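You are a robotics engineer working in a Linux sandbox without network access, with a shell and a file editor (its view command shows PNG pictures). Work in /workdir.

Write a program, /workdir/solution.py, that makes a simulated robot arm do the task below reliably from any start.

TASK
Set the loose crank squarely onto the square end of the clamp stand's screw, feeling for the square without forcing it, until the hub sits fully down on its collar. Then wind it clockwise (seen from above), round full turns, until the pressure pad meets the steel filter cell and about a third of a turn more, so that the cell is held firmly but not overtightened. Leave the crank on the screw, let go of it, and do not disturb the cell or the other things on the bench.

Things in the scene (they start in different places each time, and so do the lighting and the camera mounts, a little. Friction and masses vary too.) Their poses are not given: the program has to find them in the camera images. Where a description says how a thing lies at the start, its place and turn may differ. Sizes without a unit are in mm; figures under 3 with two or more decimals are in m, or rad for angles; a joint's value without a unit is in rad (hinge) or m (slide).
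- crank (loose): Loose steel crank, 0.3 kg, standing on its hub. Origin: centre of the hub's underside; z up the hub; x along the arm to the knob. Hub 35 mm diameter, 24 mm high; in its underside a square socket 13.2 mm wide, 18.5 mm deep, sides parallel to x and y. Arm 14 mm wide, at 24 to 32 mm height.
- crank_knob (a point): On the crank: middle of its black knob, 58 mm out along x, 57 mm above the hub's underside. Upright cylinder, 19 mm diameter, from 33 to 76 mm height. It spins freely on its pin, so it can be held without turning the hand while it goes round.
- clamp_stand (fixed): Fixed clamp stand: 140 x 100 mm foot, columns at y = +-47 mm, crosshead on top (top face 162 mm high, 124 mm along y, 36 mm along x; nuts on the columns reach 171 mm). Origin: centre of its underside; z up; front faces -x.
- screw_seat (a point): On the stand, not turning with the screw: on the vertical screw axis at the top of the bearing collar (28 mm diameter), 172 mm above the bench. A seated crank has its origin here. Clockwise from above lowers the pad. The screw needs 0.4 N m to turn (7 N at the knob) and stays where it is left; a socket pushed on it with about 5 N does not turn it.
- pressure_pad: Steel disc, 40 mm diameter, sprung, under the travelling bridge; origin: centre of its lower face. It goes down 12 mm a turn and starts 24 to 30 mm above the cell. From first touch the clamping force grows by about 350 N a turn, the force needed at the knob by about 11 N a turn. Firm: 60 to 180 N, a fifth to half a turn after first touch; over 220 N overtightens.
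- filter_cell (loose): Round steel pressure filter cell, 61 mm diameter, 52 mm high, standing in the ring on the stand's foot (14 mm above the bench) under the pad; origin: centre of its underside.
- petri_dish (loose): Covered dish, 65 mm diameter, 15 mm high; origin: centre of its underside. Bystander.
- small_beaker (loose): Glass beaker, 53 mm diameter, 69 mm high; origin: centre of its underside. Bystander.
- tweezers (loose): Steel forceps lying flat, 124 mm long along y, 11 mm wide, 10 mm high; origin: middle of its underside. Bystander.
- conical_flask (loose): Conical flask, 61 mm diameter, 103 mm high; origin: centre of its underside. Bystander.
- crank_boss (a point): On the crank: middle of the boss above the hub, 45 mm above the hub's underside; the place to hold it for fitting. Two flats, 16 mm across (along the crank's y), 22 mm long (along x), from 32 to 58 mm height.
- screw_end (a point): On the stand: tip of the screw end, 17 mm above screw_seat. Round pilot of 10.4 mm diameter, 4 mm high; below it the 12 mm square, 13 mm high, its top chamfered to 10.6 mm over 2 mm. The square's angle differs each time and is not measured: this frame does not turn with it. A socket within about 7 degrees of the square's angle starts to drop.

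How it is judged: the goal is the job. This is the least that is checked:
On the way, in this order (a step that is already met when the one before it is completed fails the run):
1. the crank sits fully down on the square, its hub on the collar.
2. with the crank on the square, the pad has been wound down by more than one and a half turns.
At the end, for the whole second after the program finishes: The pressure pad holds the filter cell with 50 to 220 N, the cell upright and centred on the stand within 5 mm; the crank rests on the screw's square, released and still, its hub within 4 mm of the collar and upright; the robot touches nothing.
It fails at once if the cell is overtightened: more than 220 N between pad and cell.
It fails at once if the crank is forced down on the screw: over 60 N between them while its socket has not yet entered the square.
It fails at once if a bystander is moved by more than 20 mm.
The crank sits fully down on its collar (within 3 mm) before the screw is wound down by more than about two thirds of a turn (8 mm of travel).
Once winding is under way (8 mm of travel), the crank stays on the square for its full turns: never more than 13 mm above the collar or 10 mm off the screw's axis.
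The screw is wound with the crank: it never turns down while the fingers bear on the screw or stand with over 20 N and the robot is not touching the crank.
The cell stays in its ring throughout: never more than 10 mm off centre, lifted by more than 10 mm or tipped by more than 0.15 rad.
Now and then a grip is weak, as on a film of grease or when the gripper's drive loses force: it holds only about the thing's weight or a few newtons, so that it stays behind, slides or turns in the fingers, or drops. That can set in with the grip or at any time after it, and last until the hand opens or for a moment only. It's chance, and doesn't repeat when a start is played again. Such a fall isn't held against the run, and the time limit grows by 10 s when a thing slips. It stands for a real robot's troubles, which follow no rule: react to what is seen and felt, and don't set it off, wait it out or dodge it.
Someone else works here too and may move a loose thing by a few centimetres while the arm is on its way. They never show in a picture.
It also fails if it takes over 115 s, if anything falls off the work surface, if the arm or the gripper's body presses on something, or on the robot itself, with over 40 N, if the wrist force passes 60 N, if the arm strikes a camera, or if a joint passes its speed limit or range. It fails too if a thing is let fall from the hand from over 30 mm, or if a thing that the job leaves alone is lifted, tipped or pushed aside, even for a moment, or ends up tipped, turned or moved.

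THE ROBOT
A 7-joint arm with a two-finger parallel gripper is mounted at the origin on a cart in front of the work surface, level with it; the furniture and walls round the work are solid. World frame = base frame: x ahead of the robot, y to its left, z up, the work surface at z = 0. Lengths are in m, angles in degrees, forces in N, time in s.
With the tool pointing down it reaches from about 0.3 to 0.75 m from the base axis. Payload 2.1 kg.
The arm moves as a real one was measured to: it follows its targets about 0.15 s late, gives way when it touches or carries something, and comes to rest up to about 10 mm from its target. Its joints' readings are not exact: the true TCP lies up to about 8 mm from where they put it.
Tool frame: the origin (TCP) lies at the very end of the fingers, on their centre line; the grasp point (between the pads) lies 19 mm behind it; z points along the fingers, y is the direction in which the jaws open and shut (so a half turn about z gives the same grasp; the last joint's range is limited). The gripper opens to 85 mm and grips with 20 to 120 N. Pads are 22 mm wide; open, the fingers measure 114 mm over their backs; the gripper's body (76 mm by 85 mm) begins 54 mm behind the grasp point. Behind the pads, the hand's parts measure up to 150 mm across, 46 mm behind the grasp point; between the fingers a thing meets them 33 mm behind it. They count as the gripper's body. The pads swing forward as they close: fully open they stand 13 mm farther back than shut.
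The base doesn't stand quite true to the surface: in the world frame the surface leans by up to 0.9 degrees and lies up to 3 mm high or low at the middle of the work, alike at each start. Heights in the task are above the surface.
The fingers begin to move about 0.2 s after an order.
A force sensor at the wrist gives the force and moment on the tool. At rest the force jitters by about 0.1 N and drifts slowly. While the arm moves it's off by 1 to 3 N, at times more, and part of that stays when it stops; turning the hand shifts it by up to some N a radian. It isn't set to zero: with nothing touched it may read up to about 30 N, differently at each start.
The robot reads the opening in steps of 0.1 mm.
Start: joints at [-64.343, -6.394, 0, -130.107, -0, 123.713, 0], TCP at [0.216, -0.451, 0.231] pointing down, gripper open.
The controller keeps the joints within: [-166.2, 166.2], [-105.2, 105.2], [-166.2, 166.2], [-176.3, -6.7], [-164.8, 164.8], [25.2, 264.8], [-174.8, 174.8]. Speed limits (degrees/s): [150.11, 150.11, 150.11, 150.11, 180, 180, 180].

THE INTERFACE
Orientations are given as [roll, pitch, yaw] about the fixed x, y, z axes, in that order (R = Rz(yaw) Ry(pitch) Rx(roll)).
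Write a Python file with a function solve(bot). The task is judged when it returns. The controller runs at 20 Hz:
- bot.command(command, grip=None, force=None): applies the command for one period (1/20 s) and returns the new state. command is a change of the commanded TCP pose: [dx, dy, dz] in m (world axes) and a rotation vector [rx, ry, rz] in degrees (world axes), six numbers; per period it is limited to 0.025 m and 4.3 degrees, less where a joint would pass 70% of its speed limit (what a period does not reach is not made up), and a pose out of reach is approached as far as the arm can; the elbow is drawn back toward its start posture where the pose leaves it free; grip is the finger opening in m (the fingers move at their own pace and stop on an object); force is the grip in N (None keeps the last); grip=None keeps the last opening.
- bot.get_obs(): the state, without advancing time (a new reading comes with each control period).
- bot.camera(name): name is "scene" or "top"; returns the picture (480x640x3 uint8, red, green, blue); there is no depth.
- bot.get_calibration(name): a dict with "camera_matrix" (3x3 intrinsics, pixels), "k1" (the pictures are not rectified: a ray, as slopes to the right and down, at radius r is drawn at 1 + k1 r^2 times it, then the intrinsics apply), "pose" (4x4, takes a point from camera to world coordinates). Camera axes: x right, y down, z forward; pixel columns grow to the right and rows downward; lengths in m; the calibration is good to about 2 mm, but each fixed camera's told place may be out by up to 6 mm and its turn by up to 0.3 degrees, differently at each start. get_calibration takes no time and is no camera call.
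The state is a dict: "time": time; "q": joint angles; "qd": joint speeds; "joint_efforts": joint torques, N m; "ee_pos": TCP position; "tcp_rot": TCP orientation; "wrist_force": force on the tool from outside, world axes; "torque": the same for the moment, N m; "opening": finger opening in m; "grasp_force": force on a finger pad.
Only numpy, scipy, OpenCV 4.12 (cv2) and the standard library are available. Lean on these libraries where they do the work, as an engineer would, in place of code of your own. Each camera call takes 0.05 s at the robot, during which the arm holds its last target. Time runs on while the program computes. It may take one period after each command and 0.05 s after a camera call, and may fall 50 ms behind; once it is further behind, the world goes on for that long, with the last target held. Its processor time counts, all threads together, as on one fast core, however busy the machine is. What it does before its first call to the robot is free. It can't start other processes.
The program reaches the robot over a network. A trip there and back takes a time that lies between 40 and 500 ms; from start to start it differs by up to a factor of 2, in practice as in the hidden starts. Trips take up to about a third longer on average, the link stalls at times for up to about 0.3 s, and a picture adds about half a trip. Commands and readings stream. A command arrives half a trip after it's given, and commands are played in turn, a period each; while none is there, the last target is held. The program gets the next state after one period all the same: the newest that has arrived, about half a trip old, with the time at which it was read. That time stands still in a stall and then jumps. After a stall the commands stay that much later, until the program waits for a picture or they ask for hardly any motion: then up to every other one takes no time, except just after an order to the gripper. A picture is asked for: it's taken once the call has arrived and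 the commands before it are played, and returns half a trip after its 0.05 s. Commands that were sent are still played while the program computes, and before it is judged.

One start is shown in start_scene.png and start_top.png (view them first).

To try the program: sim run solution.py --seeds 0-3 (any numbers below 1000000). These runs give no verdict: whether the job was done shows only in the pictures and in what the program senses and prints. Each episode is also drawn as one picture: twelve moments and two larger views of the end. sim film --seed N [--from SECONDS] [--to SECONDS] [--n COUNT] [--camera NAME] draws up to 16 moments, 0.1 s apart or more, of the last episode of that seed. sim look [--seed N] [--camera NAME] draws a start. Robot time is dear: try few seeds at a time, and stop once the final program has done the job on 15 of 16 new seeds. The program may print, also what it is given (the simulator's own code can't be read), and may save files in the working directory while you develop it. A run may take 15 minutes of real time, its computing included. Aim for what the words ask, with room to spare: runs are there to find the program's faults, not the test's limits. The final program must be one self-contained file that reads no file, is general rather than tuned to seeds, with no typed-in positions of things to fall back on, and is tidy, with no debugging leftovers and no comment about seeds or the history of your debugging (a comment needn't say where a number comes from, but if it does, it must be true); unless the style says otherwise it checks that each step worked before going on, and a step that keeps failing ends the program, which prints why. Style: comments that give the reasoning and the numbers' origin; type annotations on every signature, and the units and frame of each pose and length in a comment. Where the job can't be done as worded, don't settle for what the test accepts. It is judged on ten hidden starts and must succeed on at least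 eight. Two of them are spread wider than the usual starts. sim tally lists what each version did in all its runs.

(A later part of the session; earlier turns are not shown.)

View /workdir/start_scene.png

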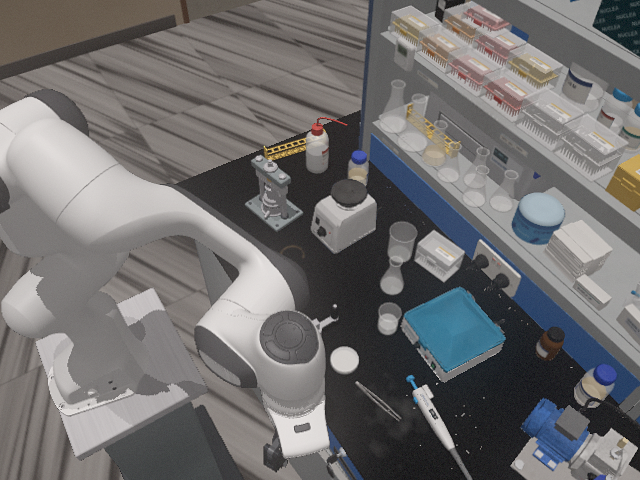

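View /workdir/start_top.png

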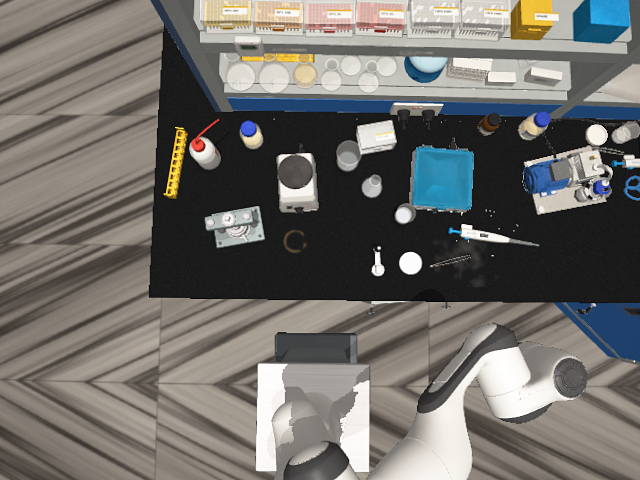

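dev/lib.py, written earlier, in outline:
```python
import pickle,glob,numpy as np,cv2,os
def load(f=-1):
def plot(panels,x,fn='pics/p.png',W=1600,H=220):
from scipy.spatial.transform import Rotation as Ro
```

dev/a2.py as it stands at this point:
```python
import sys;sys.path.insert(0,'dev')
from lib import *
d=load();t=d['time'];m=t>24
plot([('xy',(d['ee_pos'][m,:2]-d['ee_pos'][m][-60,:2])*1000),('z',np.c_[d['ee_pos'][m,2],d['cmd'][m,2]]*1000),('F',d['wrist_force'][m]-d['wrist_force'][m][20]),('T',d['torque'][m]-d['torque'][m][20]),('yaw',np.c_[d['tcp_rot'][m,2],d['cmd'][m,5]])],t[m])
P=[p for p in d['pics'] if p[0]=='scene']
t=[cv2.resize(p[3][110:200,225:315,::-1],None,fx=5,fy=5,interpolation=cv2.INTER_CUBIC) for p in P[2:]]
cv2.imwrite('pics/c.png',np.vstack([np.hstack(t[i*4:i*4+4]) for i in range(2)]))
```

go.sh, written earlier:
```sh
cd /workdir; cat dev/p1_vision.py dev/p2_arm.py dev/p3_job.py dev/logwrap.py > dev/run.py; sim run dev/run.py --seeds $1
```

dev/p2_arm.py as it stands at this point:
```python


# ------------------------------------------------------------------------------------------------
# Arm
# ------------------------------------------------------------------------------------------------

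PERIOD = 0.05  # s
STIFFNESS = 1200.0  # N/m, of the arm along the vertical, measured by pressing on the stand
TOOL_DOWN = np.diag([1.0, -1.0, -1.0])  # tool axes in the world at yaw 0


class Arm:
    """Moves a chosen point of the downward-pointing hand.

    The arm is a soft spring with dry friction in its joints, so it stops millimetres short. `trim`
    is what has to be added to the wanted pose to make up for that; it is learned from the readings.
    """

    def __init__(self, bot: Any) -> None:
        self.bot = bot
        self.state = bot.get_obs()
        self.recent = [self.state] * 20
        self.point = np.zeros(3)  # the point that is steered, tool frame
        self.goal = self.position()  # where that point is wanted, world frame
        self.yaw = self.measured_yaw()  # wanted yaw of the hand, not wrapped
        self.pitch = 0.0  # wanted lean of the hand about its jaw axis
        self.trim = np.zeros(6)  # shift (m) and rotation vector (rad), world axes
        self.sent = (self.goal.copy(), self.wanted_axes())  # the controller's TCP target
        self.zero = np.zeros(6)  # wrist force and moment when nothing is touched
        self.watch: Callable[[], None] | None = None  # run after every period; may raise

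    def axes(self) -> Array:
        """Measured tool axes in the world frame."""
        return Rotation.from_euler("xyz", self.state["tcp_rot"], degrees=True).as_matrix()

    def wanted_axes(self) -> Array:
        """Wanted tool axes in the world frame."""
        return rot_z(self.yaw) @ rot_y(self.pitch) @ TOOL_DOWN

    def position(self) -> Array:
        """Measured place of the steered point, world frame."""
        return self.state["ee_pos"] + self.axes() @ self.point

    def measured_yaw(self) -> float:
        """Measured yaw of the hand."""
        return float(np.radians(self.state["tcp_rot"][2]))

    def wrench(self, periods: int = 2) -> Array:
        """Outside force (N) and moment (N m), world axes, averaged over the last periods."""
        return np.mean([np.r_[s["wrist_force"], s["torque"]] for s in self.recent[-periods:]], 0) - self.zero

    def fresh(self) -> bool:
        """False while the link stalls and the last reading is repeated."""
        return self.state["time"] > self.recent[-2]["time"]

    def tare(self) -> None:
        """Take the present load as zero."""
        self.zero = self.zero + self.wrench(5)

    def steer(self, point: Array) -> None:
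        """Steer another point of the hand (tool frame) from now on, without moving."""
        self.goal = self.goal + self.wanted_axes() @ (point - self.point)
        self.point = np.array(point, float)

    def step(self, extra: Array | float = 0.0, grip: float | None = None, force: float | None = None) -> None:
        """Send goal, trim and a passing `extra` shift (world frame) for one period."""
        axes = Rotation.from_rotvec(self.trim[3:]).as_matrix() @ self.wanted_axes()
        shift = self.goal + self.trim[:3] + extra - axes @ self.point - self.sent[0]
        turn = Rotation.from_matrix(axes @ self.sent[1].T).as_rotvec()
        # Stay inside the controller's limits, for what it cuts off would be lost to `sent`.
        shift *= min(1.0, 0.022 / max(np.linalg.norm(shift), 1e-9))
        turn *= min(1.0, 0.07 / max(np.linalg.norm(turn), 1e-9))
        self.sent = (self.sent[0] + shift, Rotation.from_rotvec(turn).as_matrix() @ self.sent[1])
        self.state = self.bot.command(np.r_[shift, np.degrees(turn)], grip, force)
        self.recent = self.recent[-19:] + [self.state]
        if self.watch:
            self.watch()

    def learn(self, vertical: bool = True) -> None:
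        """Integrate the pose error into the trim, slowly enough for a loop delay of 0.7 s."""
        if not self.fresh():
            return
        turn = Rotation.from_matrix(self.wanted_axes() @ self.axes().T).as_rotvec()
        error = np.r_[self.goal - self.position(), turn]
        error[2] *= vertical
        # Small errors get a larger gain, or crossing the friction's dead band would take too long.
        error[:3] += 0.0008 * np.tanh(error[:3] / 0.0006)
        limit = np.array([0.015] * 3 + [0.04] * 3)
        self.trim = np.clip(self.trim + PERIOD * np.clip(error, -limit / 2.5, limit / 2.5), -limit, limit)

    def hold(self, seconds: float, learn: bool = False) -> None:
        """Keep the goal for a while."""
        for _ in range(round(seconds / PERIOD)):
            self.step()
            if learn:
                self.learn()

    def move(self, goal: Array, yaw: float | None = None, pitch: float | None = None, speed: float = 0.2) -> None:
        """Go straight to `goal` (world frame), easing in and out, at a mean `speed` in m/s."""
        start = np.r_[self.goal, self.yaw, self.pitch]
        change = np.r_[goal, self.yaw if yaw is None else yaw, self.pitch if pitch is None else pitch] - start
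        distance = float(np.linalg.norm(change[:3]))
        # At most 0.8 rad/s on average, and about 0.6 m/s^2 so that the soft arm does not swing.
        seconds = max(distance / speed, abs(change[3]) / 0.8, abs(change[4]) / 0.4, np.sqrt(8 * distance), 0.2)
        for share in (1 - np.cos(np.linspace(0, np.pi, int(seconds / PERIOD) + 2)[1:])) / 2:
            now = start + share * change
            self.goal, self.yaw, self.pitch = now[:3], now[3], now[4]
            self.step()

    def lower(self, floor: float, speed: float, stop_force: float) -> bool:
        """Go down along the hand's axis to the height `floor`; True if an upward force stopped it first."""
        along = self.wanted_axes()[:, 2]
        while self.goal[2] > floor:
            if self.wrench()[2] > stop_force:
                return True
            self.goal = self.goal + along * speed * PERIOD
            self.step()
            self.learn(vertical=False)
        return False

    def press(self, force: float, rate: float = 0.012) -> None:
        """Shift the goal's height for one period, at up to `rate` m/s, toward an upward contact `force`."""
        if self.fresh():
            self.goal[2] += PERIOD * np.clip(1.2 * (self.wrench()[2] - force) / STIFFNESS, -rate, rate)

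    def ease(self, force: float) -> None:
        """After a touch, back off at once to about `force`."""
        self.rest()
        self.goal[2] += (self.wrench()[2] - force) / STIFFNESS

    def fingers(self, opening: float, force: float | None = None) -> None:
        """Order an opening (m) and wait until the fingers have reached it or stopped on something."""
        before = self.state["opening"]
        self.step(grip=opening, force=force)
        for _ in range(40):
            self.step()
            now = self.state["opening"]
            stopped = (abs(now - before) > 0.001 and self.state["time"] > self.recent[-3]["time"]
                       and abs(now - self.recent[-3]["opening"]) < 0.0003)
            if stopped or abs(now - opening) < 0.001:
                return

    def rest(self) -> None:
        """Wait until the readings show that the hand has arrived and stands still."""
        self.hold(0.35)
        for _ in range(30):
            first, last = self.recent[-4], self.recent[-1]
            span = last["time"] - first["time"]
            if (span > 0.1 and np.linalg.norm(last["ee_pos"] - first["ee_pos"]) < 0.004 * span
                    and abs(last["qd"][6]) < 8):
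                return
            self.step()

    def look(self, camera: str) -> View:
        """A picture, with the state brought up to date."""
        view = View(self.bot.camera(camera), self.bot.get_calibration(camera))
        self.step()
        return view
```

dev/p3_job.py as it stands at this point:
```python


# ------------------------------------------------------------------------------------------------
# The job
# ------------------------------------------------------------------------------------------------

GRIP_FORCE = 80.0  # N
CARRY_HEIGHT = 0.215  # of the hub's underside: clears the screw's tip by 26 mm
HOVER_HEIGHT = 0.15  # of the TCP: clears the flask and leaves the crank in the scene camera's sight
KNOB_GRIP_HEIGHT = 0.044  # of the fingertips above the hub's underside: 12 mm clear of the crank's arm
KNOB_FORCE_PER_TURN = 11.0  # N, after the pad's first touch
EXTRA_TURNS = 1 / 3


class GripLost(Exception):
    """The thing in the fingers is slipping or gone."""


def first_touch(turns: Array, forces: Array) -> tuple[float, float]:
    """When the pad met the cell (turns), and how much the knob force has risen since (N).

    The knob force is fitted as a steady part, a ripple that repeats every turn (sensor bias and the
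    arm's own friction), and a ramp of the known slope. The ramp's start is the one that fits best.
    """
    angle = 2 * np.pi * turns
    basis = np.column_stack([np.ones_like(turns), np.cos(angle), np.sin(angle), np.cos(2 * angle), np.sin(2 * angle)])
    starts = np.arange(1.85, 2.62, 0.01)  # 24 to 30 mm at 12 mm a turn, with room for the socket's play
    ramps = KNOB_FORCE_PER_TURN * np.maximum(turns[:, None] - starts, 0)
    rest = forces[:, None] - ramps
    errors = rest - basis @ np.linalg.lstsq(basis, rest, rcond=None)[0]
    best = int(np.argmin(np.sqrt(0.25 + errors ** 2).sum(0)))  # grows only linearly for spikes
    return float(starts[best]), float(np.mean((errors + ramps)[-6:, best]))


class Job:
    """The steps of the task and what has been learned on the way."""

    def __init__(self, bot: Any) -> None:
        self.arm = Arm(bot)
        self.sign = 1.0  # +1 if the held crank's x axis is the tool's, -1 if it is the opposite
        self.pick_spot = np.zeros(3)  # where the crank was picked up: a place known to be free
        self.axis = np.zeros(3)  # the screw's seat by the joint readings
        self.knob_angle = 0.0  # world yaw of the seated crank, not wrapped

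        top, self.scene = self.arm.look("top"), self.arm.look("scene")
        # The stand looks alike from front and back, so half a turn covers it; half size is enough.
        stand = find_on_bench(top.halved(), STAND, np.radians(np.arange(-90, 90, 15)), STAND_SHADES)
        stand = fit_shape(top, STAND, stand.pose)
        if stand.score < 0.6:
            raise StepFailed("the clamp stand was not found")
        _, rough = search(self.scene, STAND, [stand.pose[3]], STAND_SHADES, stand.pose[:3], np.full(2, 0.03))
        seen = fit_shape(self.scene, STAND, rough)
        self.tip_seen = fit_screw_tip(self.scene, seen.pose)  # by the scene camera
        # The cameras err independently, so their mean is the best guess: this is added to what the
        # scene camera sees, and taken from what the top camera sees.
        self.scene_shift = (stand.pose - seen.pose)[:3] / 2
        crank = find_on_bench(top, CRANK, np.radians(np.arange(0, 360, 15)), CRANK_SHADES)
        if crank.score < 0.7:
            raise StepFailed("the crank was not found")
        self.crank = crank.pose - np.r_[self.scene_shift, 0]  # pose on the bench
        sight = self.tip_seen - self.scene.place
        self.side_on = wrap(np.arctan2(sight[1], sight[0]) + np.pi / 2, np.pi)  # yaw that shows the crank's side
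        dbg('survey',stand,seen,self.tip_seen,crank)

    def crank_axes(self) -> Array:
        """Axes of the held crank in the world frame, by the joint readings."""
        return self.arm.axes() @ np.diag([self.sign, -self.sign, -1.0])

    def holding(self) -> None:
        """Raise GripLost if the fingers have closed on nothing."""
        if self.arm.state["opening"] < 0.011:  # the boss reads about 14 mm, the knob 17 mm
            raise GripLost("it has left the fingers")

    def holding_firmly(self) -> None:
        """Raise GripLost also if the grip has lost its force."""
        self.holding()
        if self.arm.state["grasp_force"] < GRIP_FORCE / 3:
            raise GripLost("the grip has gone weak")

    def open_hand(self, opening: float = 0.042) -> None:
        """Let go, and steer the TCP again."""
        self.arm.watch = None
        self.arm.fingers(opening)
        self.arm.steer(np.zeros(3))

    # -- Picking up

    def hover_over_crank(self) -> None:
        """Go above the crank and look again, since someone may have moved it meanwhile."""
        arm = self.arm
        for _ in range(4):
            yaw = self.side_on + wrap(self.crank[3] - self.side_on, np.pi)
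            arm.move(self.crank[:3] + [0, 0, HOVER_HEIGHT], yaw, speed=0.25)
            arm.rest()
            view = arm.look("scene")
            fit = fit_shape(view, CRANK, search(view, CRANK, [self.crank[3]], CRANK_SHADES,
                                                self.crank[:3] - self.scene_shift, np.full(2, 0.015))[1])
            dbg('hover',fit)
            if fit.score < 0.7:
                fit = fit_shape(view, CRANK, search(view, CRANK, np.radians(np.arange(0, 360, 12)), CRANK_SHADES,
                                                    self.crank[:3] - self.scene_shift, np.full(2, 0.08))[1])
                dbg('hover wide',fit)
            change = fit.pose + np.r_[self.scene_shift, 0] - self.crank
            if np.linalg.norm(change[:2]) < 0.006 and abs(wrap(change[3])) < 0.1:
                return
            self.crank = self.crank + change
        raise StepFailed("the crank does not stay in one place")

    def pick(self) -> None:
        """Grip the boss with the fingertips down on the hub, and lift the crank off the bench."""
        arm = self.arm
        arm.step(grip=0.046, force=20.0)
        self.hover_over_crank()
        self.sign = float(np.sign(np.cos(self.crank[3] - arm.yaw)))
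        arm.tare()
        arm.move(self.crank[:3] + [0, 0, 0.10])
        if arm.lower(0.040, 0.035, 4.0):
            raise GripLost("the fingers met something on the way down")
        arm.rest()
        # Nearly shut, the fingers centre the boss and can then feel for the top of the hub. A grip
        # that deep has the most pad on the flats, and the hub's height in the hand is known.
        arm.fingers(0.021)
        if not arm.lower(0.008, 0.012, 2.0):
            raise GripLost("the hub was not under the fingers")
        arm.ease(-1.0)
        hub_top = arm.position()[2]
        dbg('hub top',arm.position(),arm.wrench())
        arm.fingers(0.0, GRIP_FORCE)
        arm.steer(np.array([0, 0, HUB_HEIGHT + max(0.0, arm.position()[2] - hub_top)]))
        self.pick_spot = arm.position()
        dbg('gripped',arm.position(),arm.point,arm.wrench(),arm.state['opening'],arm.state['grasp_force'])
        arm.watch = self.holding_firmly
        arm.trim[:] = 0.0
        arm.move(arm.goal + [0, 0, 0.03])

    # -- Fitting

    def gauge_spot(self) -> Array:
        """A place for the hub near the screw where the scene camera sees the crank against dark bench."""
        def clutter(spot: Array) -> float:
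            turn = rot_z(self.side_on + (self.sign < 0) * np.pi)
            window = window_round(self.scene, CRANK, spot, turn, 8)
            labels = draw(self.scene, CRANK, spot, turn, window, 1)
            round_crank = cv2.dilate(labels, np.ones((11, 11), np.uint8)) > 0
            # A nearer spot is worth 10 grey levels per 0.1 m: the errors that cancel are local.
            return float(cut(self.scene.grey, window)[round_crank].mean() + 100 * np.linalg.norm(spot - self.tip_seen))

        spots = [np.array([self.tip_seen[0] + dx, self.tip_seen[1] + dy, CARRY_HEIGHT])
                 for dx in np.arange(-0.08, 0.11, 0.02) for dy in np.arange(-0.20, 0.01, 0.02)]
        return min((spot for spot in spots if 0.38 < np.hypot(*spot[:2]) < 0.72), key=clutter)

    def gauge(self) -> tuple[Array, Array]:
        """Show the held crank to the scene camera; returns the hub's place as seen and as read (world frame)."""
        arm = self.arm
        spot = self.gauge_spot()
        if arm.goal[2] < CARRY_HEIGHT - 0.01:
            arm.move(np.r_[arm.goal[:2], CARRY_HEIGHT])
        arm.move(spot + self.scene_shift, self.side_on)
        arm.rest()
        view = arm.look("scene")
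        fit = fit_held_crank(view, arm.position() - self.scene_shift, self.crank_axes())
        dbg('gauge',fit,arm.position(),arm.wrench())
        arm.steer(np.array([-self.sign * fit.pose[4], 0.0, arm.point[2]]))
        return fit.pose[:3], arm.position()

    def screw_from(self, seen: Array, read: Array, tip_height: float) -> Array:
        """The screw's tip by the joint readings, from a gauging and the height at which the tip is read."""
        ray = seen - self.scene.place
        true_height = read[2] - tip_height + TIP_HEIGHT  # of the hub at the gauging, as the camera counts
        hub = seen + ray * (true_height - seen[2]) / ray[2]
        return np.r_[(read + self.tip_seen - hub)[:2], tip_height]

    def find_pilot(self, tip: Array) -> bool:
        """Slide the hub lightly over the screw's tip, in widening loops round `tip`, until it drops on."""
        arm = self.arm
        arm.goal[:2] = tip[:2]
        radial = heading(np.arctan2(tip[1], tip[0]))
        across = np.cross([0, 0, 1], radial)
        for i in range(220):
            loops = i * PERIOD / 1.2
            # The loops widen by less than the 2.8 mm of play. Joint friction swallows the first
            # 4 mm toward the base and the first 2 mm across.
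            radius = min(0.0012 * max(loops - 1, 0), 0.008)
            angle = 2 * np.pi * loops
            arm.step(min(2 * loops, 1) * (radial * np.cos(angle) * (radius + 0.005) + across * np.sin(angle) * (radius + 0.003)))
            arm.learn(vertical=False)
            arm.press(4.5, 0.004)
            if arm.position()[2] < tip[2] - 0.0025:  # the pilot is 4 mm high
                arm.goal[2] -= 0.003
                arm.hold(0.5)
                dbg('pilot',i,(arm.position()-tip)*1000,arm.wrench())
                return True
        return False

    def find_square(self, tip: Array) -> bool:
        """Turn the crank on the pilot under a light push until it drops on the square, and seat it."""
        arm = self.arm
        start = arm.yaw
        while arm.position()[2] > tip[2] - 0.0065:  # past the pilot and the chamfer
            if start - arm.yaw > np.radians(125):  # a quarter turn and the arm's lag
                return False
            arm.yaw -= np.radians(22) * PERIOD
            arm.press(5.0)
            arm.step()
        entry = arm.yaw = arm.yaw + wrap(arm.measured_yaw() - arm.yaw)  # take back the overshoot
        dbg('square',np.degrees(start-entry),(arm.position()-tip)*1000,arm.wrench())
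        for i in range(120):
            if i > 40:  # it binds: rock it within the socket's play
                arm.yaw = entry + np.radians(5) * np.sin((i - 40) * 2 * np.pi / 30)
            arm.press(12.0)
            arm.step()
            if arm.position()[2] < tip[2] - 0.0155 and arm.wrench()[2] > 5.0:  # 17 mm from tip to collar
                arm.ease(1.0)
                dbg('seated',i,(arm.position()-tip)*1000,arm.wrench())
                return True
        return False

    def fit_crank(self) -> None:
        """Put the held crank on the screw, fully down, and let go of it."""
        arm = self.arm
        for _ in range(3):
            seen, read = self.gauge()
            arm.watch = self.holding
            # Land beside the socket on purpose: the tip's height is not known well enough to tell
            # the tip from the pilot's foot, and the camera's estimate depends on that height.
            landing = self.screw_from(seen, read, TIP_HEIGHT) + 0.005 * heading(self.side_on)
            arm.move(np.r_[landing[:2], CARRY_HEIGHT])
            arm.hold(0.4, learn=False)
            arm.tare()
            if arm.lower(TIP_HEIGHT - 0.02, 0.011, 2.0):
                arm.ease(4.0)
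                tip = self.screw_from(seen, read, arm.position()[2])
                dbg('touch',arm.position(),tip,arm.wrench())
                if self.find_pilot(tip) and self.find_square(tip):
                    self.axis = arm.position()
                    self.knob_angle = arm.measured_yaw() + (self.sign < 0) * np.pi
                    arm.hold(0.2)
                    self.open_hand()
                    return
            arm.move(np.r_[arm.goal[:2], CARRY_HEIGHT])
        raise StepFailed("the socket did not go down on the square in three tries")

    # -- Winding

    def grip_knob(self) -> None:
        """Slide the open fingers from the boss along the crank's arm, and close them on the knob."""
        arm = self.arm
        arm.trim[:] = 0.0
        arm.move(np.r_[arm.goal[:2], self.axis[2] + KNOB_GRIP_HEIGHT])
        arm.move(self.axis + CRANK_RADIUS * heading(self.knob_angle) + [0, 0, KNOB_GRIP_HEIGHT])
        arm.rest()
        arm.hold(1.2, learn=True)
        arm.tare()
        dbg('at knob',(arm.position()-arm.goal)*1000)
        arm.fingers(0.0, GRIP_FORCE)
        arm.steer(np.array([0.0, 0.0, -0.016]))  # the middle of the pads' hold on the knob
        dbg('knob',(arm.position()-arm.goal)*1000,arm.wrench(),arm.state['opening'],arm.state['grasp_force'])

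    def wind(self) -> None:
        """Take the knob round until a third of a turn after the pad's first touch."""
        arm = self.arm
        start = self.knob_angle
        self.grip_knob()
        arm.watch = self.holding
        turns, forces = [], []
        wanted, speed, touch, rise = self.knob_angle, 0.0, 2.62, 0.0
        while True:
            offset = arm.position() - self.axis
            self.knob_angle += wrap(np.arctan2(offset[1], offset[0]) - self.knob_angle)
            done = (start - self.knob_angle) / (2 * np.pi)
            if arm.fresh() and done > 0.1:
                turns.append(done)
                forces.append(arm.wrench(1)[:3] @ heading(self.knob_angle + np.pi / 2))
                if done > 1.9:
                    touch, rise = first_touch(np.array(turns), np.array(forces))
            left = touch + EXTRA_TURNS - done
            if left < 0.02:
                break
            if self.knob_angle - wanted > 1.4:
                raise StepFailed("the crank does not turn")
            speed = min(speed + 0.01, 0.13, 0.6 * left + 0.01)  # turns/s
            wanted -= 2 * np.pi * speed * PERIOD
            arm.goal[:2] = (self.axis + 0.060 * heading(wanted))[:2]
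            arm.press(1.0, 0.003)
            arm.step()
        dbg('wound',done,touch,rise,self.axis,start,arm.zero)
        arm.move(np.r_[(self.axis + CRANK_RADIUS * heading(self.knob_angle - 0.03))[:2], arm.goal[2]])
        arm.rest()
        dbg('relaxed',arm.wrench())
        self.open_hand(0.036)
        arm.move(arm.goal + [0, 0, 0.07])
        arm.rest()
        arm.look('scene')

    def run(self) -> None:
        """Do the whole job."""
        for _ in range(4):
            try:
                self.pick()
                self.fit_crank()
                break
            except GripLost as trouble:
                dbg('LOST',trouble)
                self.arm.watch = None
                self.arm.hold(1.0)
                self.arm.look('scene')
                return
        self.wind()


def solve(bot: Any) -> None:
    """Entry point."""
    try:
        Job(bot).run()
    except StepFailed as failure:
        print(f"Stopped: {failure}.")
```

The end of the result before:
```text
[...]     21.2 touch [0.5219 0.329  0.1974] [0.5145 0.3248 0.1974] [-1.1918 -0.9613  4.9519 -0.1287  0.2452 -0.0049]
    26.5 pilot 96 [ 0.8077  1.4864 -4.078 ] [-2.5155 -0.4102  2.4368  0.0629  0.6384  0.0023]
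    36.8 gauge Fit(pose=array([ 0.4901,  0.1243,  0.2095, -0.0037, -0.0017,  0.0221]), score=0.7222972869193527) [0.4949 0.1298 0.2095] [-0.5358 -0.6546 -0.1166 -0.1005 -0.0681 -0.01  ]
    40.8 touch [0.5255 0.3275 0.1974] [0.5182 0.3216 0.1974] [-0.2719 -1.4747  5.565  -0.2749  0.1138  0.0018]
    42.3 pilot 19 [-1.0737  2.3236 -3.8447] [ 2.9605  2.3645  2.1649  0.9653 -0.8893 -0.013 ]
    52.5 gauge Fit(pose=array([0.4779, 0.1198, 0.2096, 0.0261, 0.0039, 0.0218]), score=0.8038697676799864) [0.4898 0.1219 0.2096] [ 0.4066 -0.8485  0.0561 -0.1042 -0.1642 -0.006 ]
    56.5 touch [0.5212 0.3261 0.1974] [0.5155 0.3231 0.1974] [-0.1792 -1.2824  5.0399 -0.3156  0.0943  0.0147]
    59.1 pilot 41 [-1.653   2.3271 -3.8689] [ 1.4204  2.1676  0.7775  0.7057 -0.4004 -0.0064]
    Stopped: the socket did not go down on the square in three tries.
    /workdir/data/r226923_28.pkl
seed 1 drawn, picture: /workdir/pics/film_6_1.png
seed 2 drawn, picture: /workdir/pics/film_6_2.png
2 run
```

```bash
cd /workdir; cat > dev/a2.py <<'E'
import sys;sys.path.insert(0,'dev')
from lib import *
d=load(sys.argv[1]);t=d['time'];m=(t>float(sys.argv[2]))&(t<float(sys.argv[3]))
plot([('xy',(np.c_[d['ee_pos'][m,:2],d['cmd'][m,:2]]-np.tile(d['ee_pos'][m][len(t[m])//2,:2],2))*1000),('z',np.c_[d['ee_pos'][m,2],d['cmd'][m,2]]*1000),('F',d['wrist_force'][m]-d['wrist_force'][m][2]),('T',d['torque'][m]-d['torque'][m][2]),('yaw',np.c_[d['tcp_rot'][m,2],d['cmd'][m,5]]),('tilt',np.c_[d['tcp_rot'][m,0]%360-180,d['tcp_rot'][m,1]]),('grip',np.c_[d['opening'][m]*1000,d['grasp_force'][m]/4])],t[m],H=170)
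E
python3 dev/a2.py data/r226930_111.pkl 18.5 32
```

View /workdir/pics/p.png

```text
Traceback (most recent call last):
  File "/workdir/dev/a2.py", line 3, in <module>
    d=load(sys.argv[1]);t=d['time'];m=(t>float(sys.argv[2]))&(t<float(sys.argv[3]))
  File "/workdir/dev/lib.py", line 5, in load
    d=pickle.load(open(f,'rb'));R=d['rows']
ModuleNotFoundError: No module named 'program'
```

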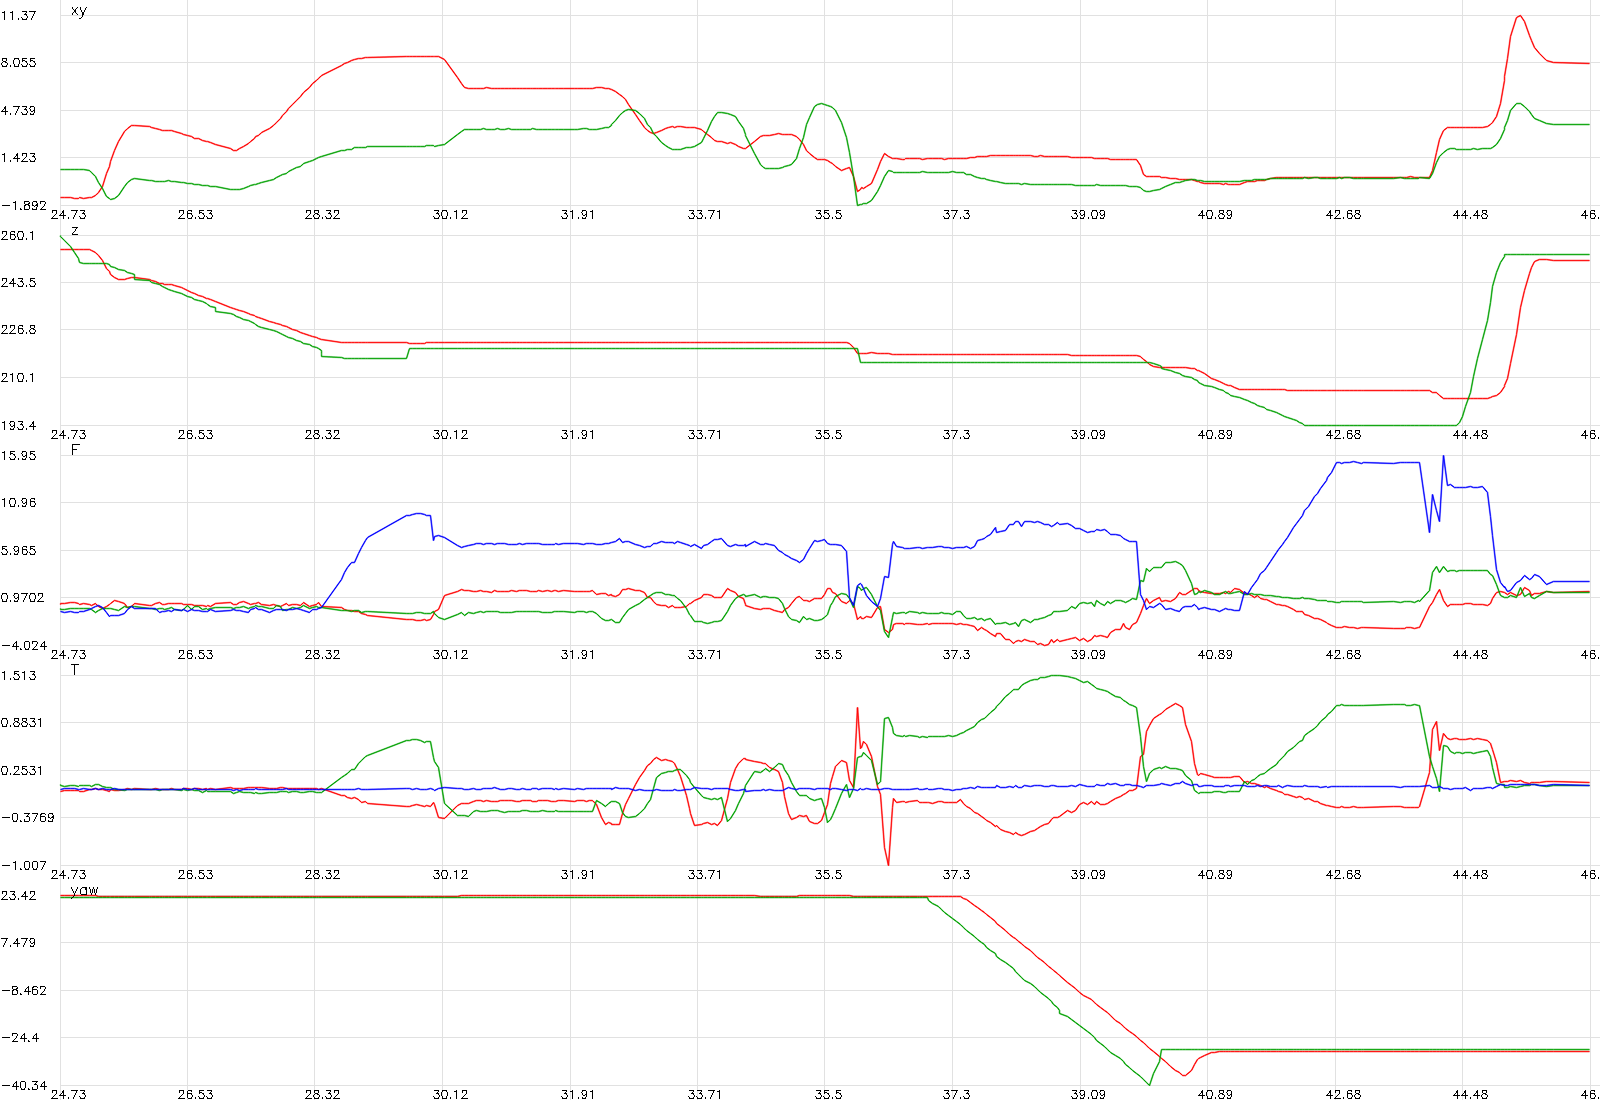

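```bash
cd /workdir; sed -i '2a import sys,types\nsys.modules["program"]=types.ModuleType("program");sys.modules["program"].Fit=type("Fit",(),{});sys.modules["program"].GripLost=Exception' dev/lib.py; python3 dev/a2.py data/r226930_111.pkl 18.5 32
```

View /workdir/pics/p.png

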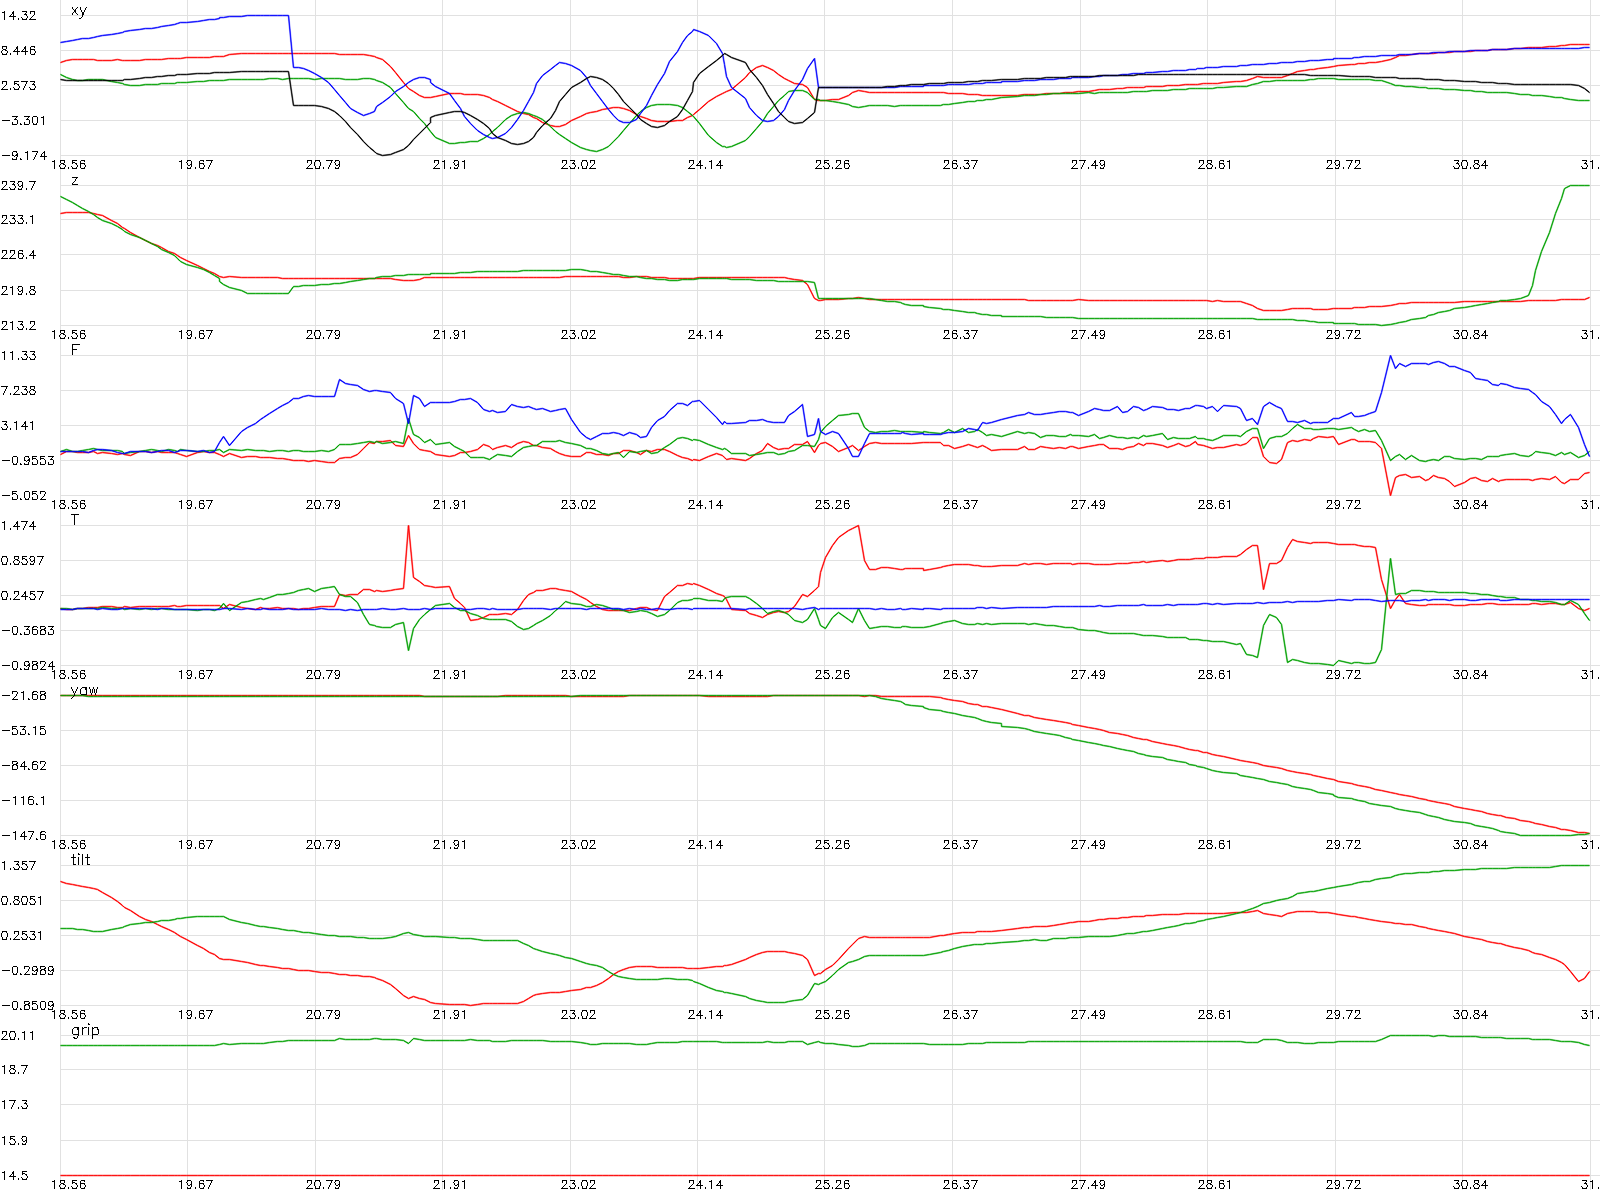

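```bash
cd /workdir; python3 - <<'E'
s=open('dev/p2_arm.py').read()
a=s.index("    def learn(");b=s.index("    def hold(")
s=s[:a]+'''    def learn(self, vertical: bool = True, gain: float = 1.0) -> None:
        """Integrate the pose error into the trim; a `gain` of 1/s is stable with a loop delay of 0.7 s."""
        if not self.fresh():
            return
        turn = Rotation.from_matrix(self.wanted_axes() @ self.axes().T).as_rotvec()
        error = np.r_[self.past_goals[0] - self.position(), turn]
        error[2] *= vertical
        limit = np.array([0.015] * 3 + [0.04] * 3)
        self.trim = np.clip(self.trim + gain * PERIOD * np.clip(error, -limit / 2.5, limit / 2.5), -limit, limit)

'''+s[b:]
s=s.replace("        self.yaw = self.measured_yaw()","        self.past_goals = [self.goal.copy()] * 8  # the readings answer to the goal of about 0.4 s ago\n        self.yaw = self.measured_yaw()")
s=s.replace("        self.recent = self.recent[-19:] + [self.state]\n","        self.recent = self.recent[1:] + [self.state]\n        self.past_goals = self.past_goals[1:] + [self.goal.copy()]\n")
s=s.replace('''        self.goal = self.goal + self.wanted_axes() @ (point - self.point)
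''','''        shift = self.wanted_axes() @ (point - self.point)
        self.goal, self.past_goals = self.goal + shift, [goal + shift for goal in self.past_goals]
''')
s=s.replace('''    def ease(''','''    def give_way(self) -> None:
        """Shift the goal sideways for one period, to take the side load off the steered point.

        The load is read from the moment, which is quieter than the force and shifts less as the hand turns.
        """
        if self.fresh():
            moment = self.wrench()[3:]
            side_load = np.array([-moment[1], moment[0]]) / (SENSOR_LEVER + self.point[2])
            self.goal[:2] += PERIOD * np.clip(1.2 * side_load / SIDE_STIFFNESS, -0.008, 0.008)

    def ease(''')
s=s.replace("TOOL_DOWN = ","SIDE_STIFFNESS = 700.0  # N/m; it is stiffer while the joints stick, softer while they slide\nSENSOR_LEVER = 0.27  # from the TCP up to the point the moment is read about, measured the same way\nTOOL_DOWN = ")
open('dev/p2_arm.py','w').write(s)
s=open('dev/p3_job.py').read()
a=s.index("    def find_pilot(");b=s.index("    def fit_crank(")
s=s[:a]+'''    def find_pilot(self, tip: Array) -> bool:
        """Slide the hub lightly over the screw's tip, in widening loops round `tip`, until it drops on."""
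        arm = self.arm
        start = arm.goal[:2].copy()
        radial = heading(np.arctan2(tip[1], tip[0]))
        across = np.cross([0, 0, 1], radial)
        for i in range(240):
            loops = i * PERIOD / 1.4
            onset = min(2 * loops, 1)
            arm.goal[:2] = start + onset * (tip[:2] - start)
            # The loops widen by less than the 2.8 mm of play. Friction swallows about the first
            # 4 mm toward the base and the first 2.5 mm across.
            radius, angle = 0.0011 * max(loops - 1, 0), 2 * np.pi * loops
            arm.step(onset * (radial * np.cos(angle) * (radius + 0.004) + across * np.sin(angle) * (radius + 0.0025)))
            arm.learn(vertical=False, gain=0.6)
            arm.press(5.0, 0.002)
            if arm.position()[2] < tip[2] - 0.002:  # the pilot is 4 mm high
                arm.goal[2] -= 0.004
                for _ in range(12):
                    arm.step()
                dbg('pilot',i,(arm.position()-tip)*1000,arm.wrench())
                return arm.position()[2] < tip[2] - 0.003
        return False

    def find_square(self, tip: Array) -> bool:
        """Turn the crank on the pilot under a light push until it drops on the square, and seat it."""
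        arm = self.arm

        def push(force: float) -> float:
            """One period of pushing down with no side load; returns the socket's depth below the tip."""
            arm.press(force)
            arm.give_way()
            arm.step()
            return float(tip[2] - arm.position()[2])

        start = arm.yaw
        while push(6.0) < 0.005:  # 1 mm down the chamfer
            if start - arm.yaw > np.radians(125):  # a quarter turn and the arm's lag
                return False
            arm.yaw -= np.radians(22) * PERIOD
        # The readings are late: go back to where the drop was felt, then rock about there.
        entry = arm.yaw + wrap(arm.measured_yaw() - arm.yaw) - np.radians(3)
        dbg('square',np.degrees(start-entry),(arm.position()-tip)*1000,arm.wrench())
        depths, rocking = [0.0] * 14, 0
        arm.yaw = entry
        for i in range(160):
            depths.append(push(12.0))
            if depths[-1] > 0.0155 and arm.wrench()[2] > 4.0:  # 17 mm from the tip to the collar
                arm.ease(1.0)
                dbg('seated',i,rocking,(arm.position()-tip)*1000,arm.wrench())
                return True
            if depths[-1] < depths[-15] + 0.001:
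                rocking += 1
                swing = np.radians(4 if depths[-1] > 0.008 else min(5 + 0.15 * rocking, 15))
                arm.yaw = entry - swing * np.sin(rocking * PERIOD * 2 * np.pi / 1.6)
            elif rocking and depths[-1] > 0.008:
                entry = arm.yaw = arm.yaw + wrap(arm.measured_yaw() - arm.yaw)
                rocking = 0
        return False

'''+s[b:]
open('dev/p3_job.py','w').write(s)
E
bash dev/go.sh 1-2
```

```text
seed 1: ran (59.15 s, 1.72 s of it while the program computed)
  peaks (forces smoothed over 0.04 s; joint_speed as a share of its limit): {'wrist_N': 12.62, 'joint_speed': 0.27}
  printed:
    2.6 survey Fit(pose=array([0.5191, 0.3102, 0.    , 0.3193]), score=0.8854307508614866) Fit(pose=array([0.525 , 0.3021, 0.    , 0.3068]), score=0.7957903053652666) [0.5241 0.3021 0.189 ] Fit(pose=array([0.4987, 0.071 , 0.    , 3.1581]), score=0.9220102926893219)
    6.4 hover Fit(pose=array([0.505 , 0.0632, 0.    , 3.1243]), score=0.8691089891344366)
    11.6 hub top [0.5026 0.0649 0.0336] [-1.3566 -0.4292  5.9843 -0.1297  0.4385  0.0105]
    12.4 gripped [0.5038 0.0648 0.0096] [0.     0.     0.0245] [ 0.4073 -0.717   1.9771 -0.299   0.0077  0.0013] 0.014497000000000001 80.30135829202209
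    16.2 gauge Fit(pose=array([ 0.559 ,  0.0926,  0.209 , -0.0131,  0.0035,  0.0229]), score=0.7408913845373009) [0.5617 0.1028 0.209 ] [ 0.0486 -0.6164 -3.6853  0.0399  0.0051  0.0142]
    20.1 touch [0.5323 0.3085 0.1976] [0.5258 0.3034 0.1976] [-0.6508 -0.9939  5.3797 -0.066   0.2064 -0.0029]
    23.1 pilot 47 [ 0.582   1.3908 -3.9583] [ 0.4453  1.9559  3.8748  0.8493 -0.168   0.0105]
    26.3 square 59.59895400043717 [ 1.325   3.8294 -6.2419] [-1.1718 -1.2739  6.1241  0.3085  0.0276  0.0875]
    28.0 seated 27 0 [  1.7462   4.1837 -16.7186] [-1.6671 -2.8758  7.0633 -0.267   0.1033  0.098 ]
    31.9 at knob [ 0.3302 -2.0448 -0.0805]
    32.7 knob [ 0.4817 -0.5535  0.2259] [-0.0139  0.161   0.0308  0.0578 -0.0232  0.0071] 0.016359000000000002 78.08673620223999
    53.7 wound 2.525493523479387 2.2100000000000004 3.870009121638321 [0.5276 0.3075 0.1808] 1.6902169087679035 [ 0.6665 -7.1465 -3.0933  0.023  -0.0334  0.0243]
    55.0 relaxed [ 0.9768 -1.3581  2.3526 -0.3212 -0.2975  0.0134]
    /workdir/data/r227277_111.pkl
seed 2: ran (61.65 s, 1.81 s of it while the program computed)
  peaks (forces smoothed over 0.04 s; joint_speed as a share of its limit): {'wrist_N': 13.96, 'joint_speed': 0.25}; upsets: ['crank was moved 19 mm at 4.3 s']
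  printed:
    2.5 survey Fit(pose=array([ 0.5213,  0.3245,  0.    , -0.2839]), score=0.828193306889389) Fit(pose=array([ 0.5123,  0.3268,  0.    , -0.2899]), score=0.7436683946860136) [0.5122 0.3264 0.189 ] Fit(pose=array([ 0.51  , -0.0791,  0.    , -0.105 ]), score=0.9269079307063264)
    5.8 hover Fit(pose=array([ 0.5184, -0.0831,  0.    , -0.1048]), score=0.8643898828360669)
    7.3 hover Fit(pose=array([ 0.5184, -0.0832,  0.    , -0.1047]), score=0.8656879309422116)
    12.3 hub top [ 0.523  -0.0858  0.0352] [-1.254   0.1607  5.447   0.0157  0.3736 -0.0025]
    12.9 gripped [ 0.5238 -0.0866  0.0112] [0.     0.     0.0244] [-0.2138  0.0735  2.5512 -0.0367 -0.0098  0.0048] 0.014497000000000001 80.46805416270217
    17.1 gauge Fit(pose=array([0.4895, 0.1171, 0.2089, 0.0218, 0.0037, 0.022 ]), score=0.7801771532275565) [0.4989 0.1222 0.2089] [ 0.0371 -0.2338 -2.602   0.0317 -0.0355  0.0147]
    21.2 touch [0.5206 0.3286 0.1974] [0.5145 0.325  0.1974] [-1.3929 -0.8422  5.5916 -0.0572  0.3385 -0.0025]
    24.4 pilot 50 [ 0.325   0.4539 -4.0117] [-0.0867 -0.3813  5.0141  0.114  -0.0879  0.0025]
    27.0 square 47.7951106476951 [ 2.9227  4.9159 -5.1362] [ 1.2956  1.1607  1.8462  0.6491 -0.8257  0.0356]
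    29.6 seated 38 0 [  4.5739   6.9798 -16.7343] [-2.4628 -1.3825  6.3129 -0.2369  0.4327  0.1053]
    33.6 at knob [ 2.353   0.8374 -1.7948]
    34.5 knob [-0.2961 -0.1413  0.5091] [ 1.0516  1.757  -1.685   0.6166 -0.2596  0.0064] 0.016359000000000002 78.07813882827759
    56.6 wound 2.6536157690938222 2.3400000000000007 4.3637522538570845 [0.5191 0.332  0.1806] -1.287110558847664 [ -0.3459  -2.7552 -10.4922   0.0644  -0.199    0.0429]
    57.8 relaxed [-2.1079  1.1292  1.5645  0.2525  0.7663 -0.0089]
    /workdir/data/r227294_28.pkl
seed 1 drawn, picture: /workdir/pics/film_8_1.png
seed 2 drawn, picture: /workdir/pics/film_8_2.png
2 run
```

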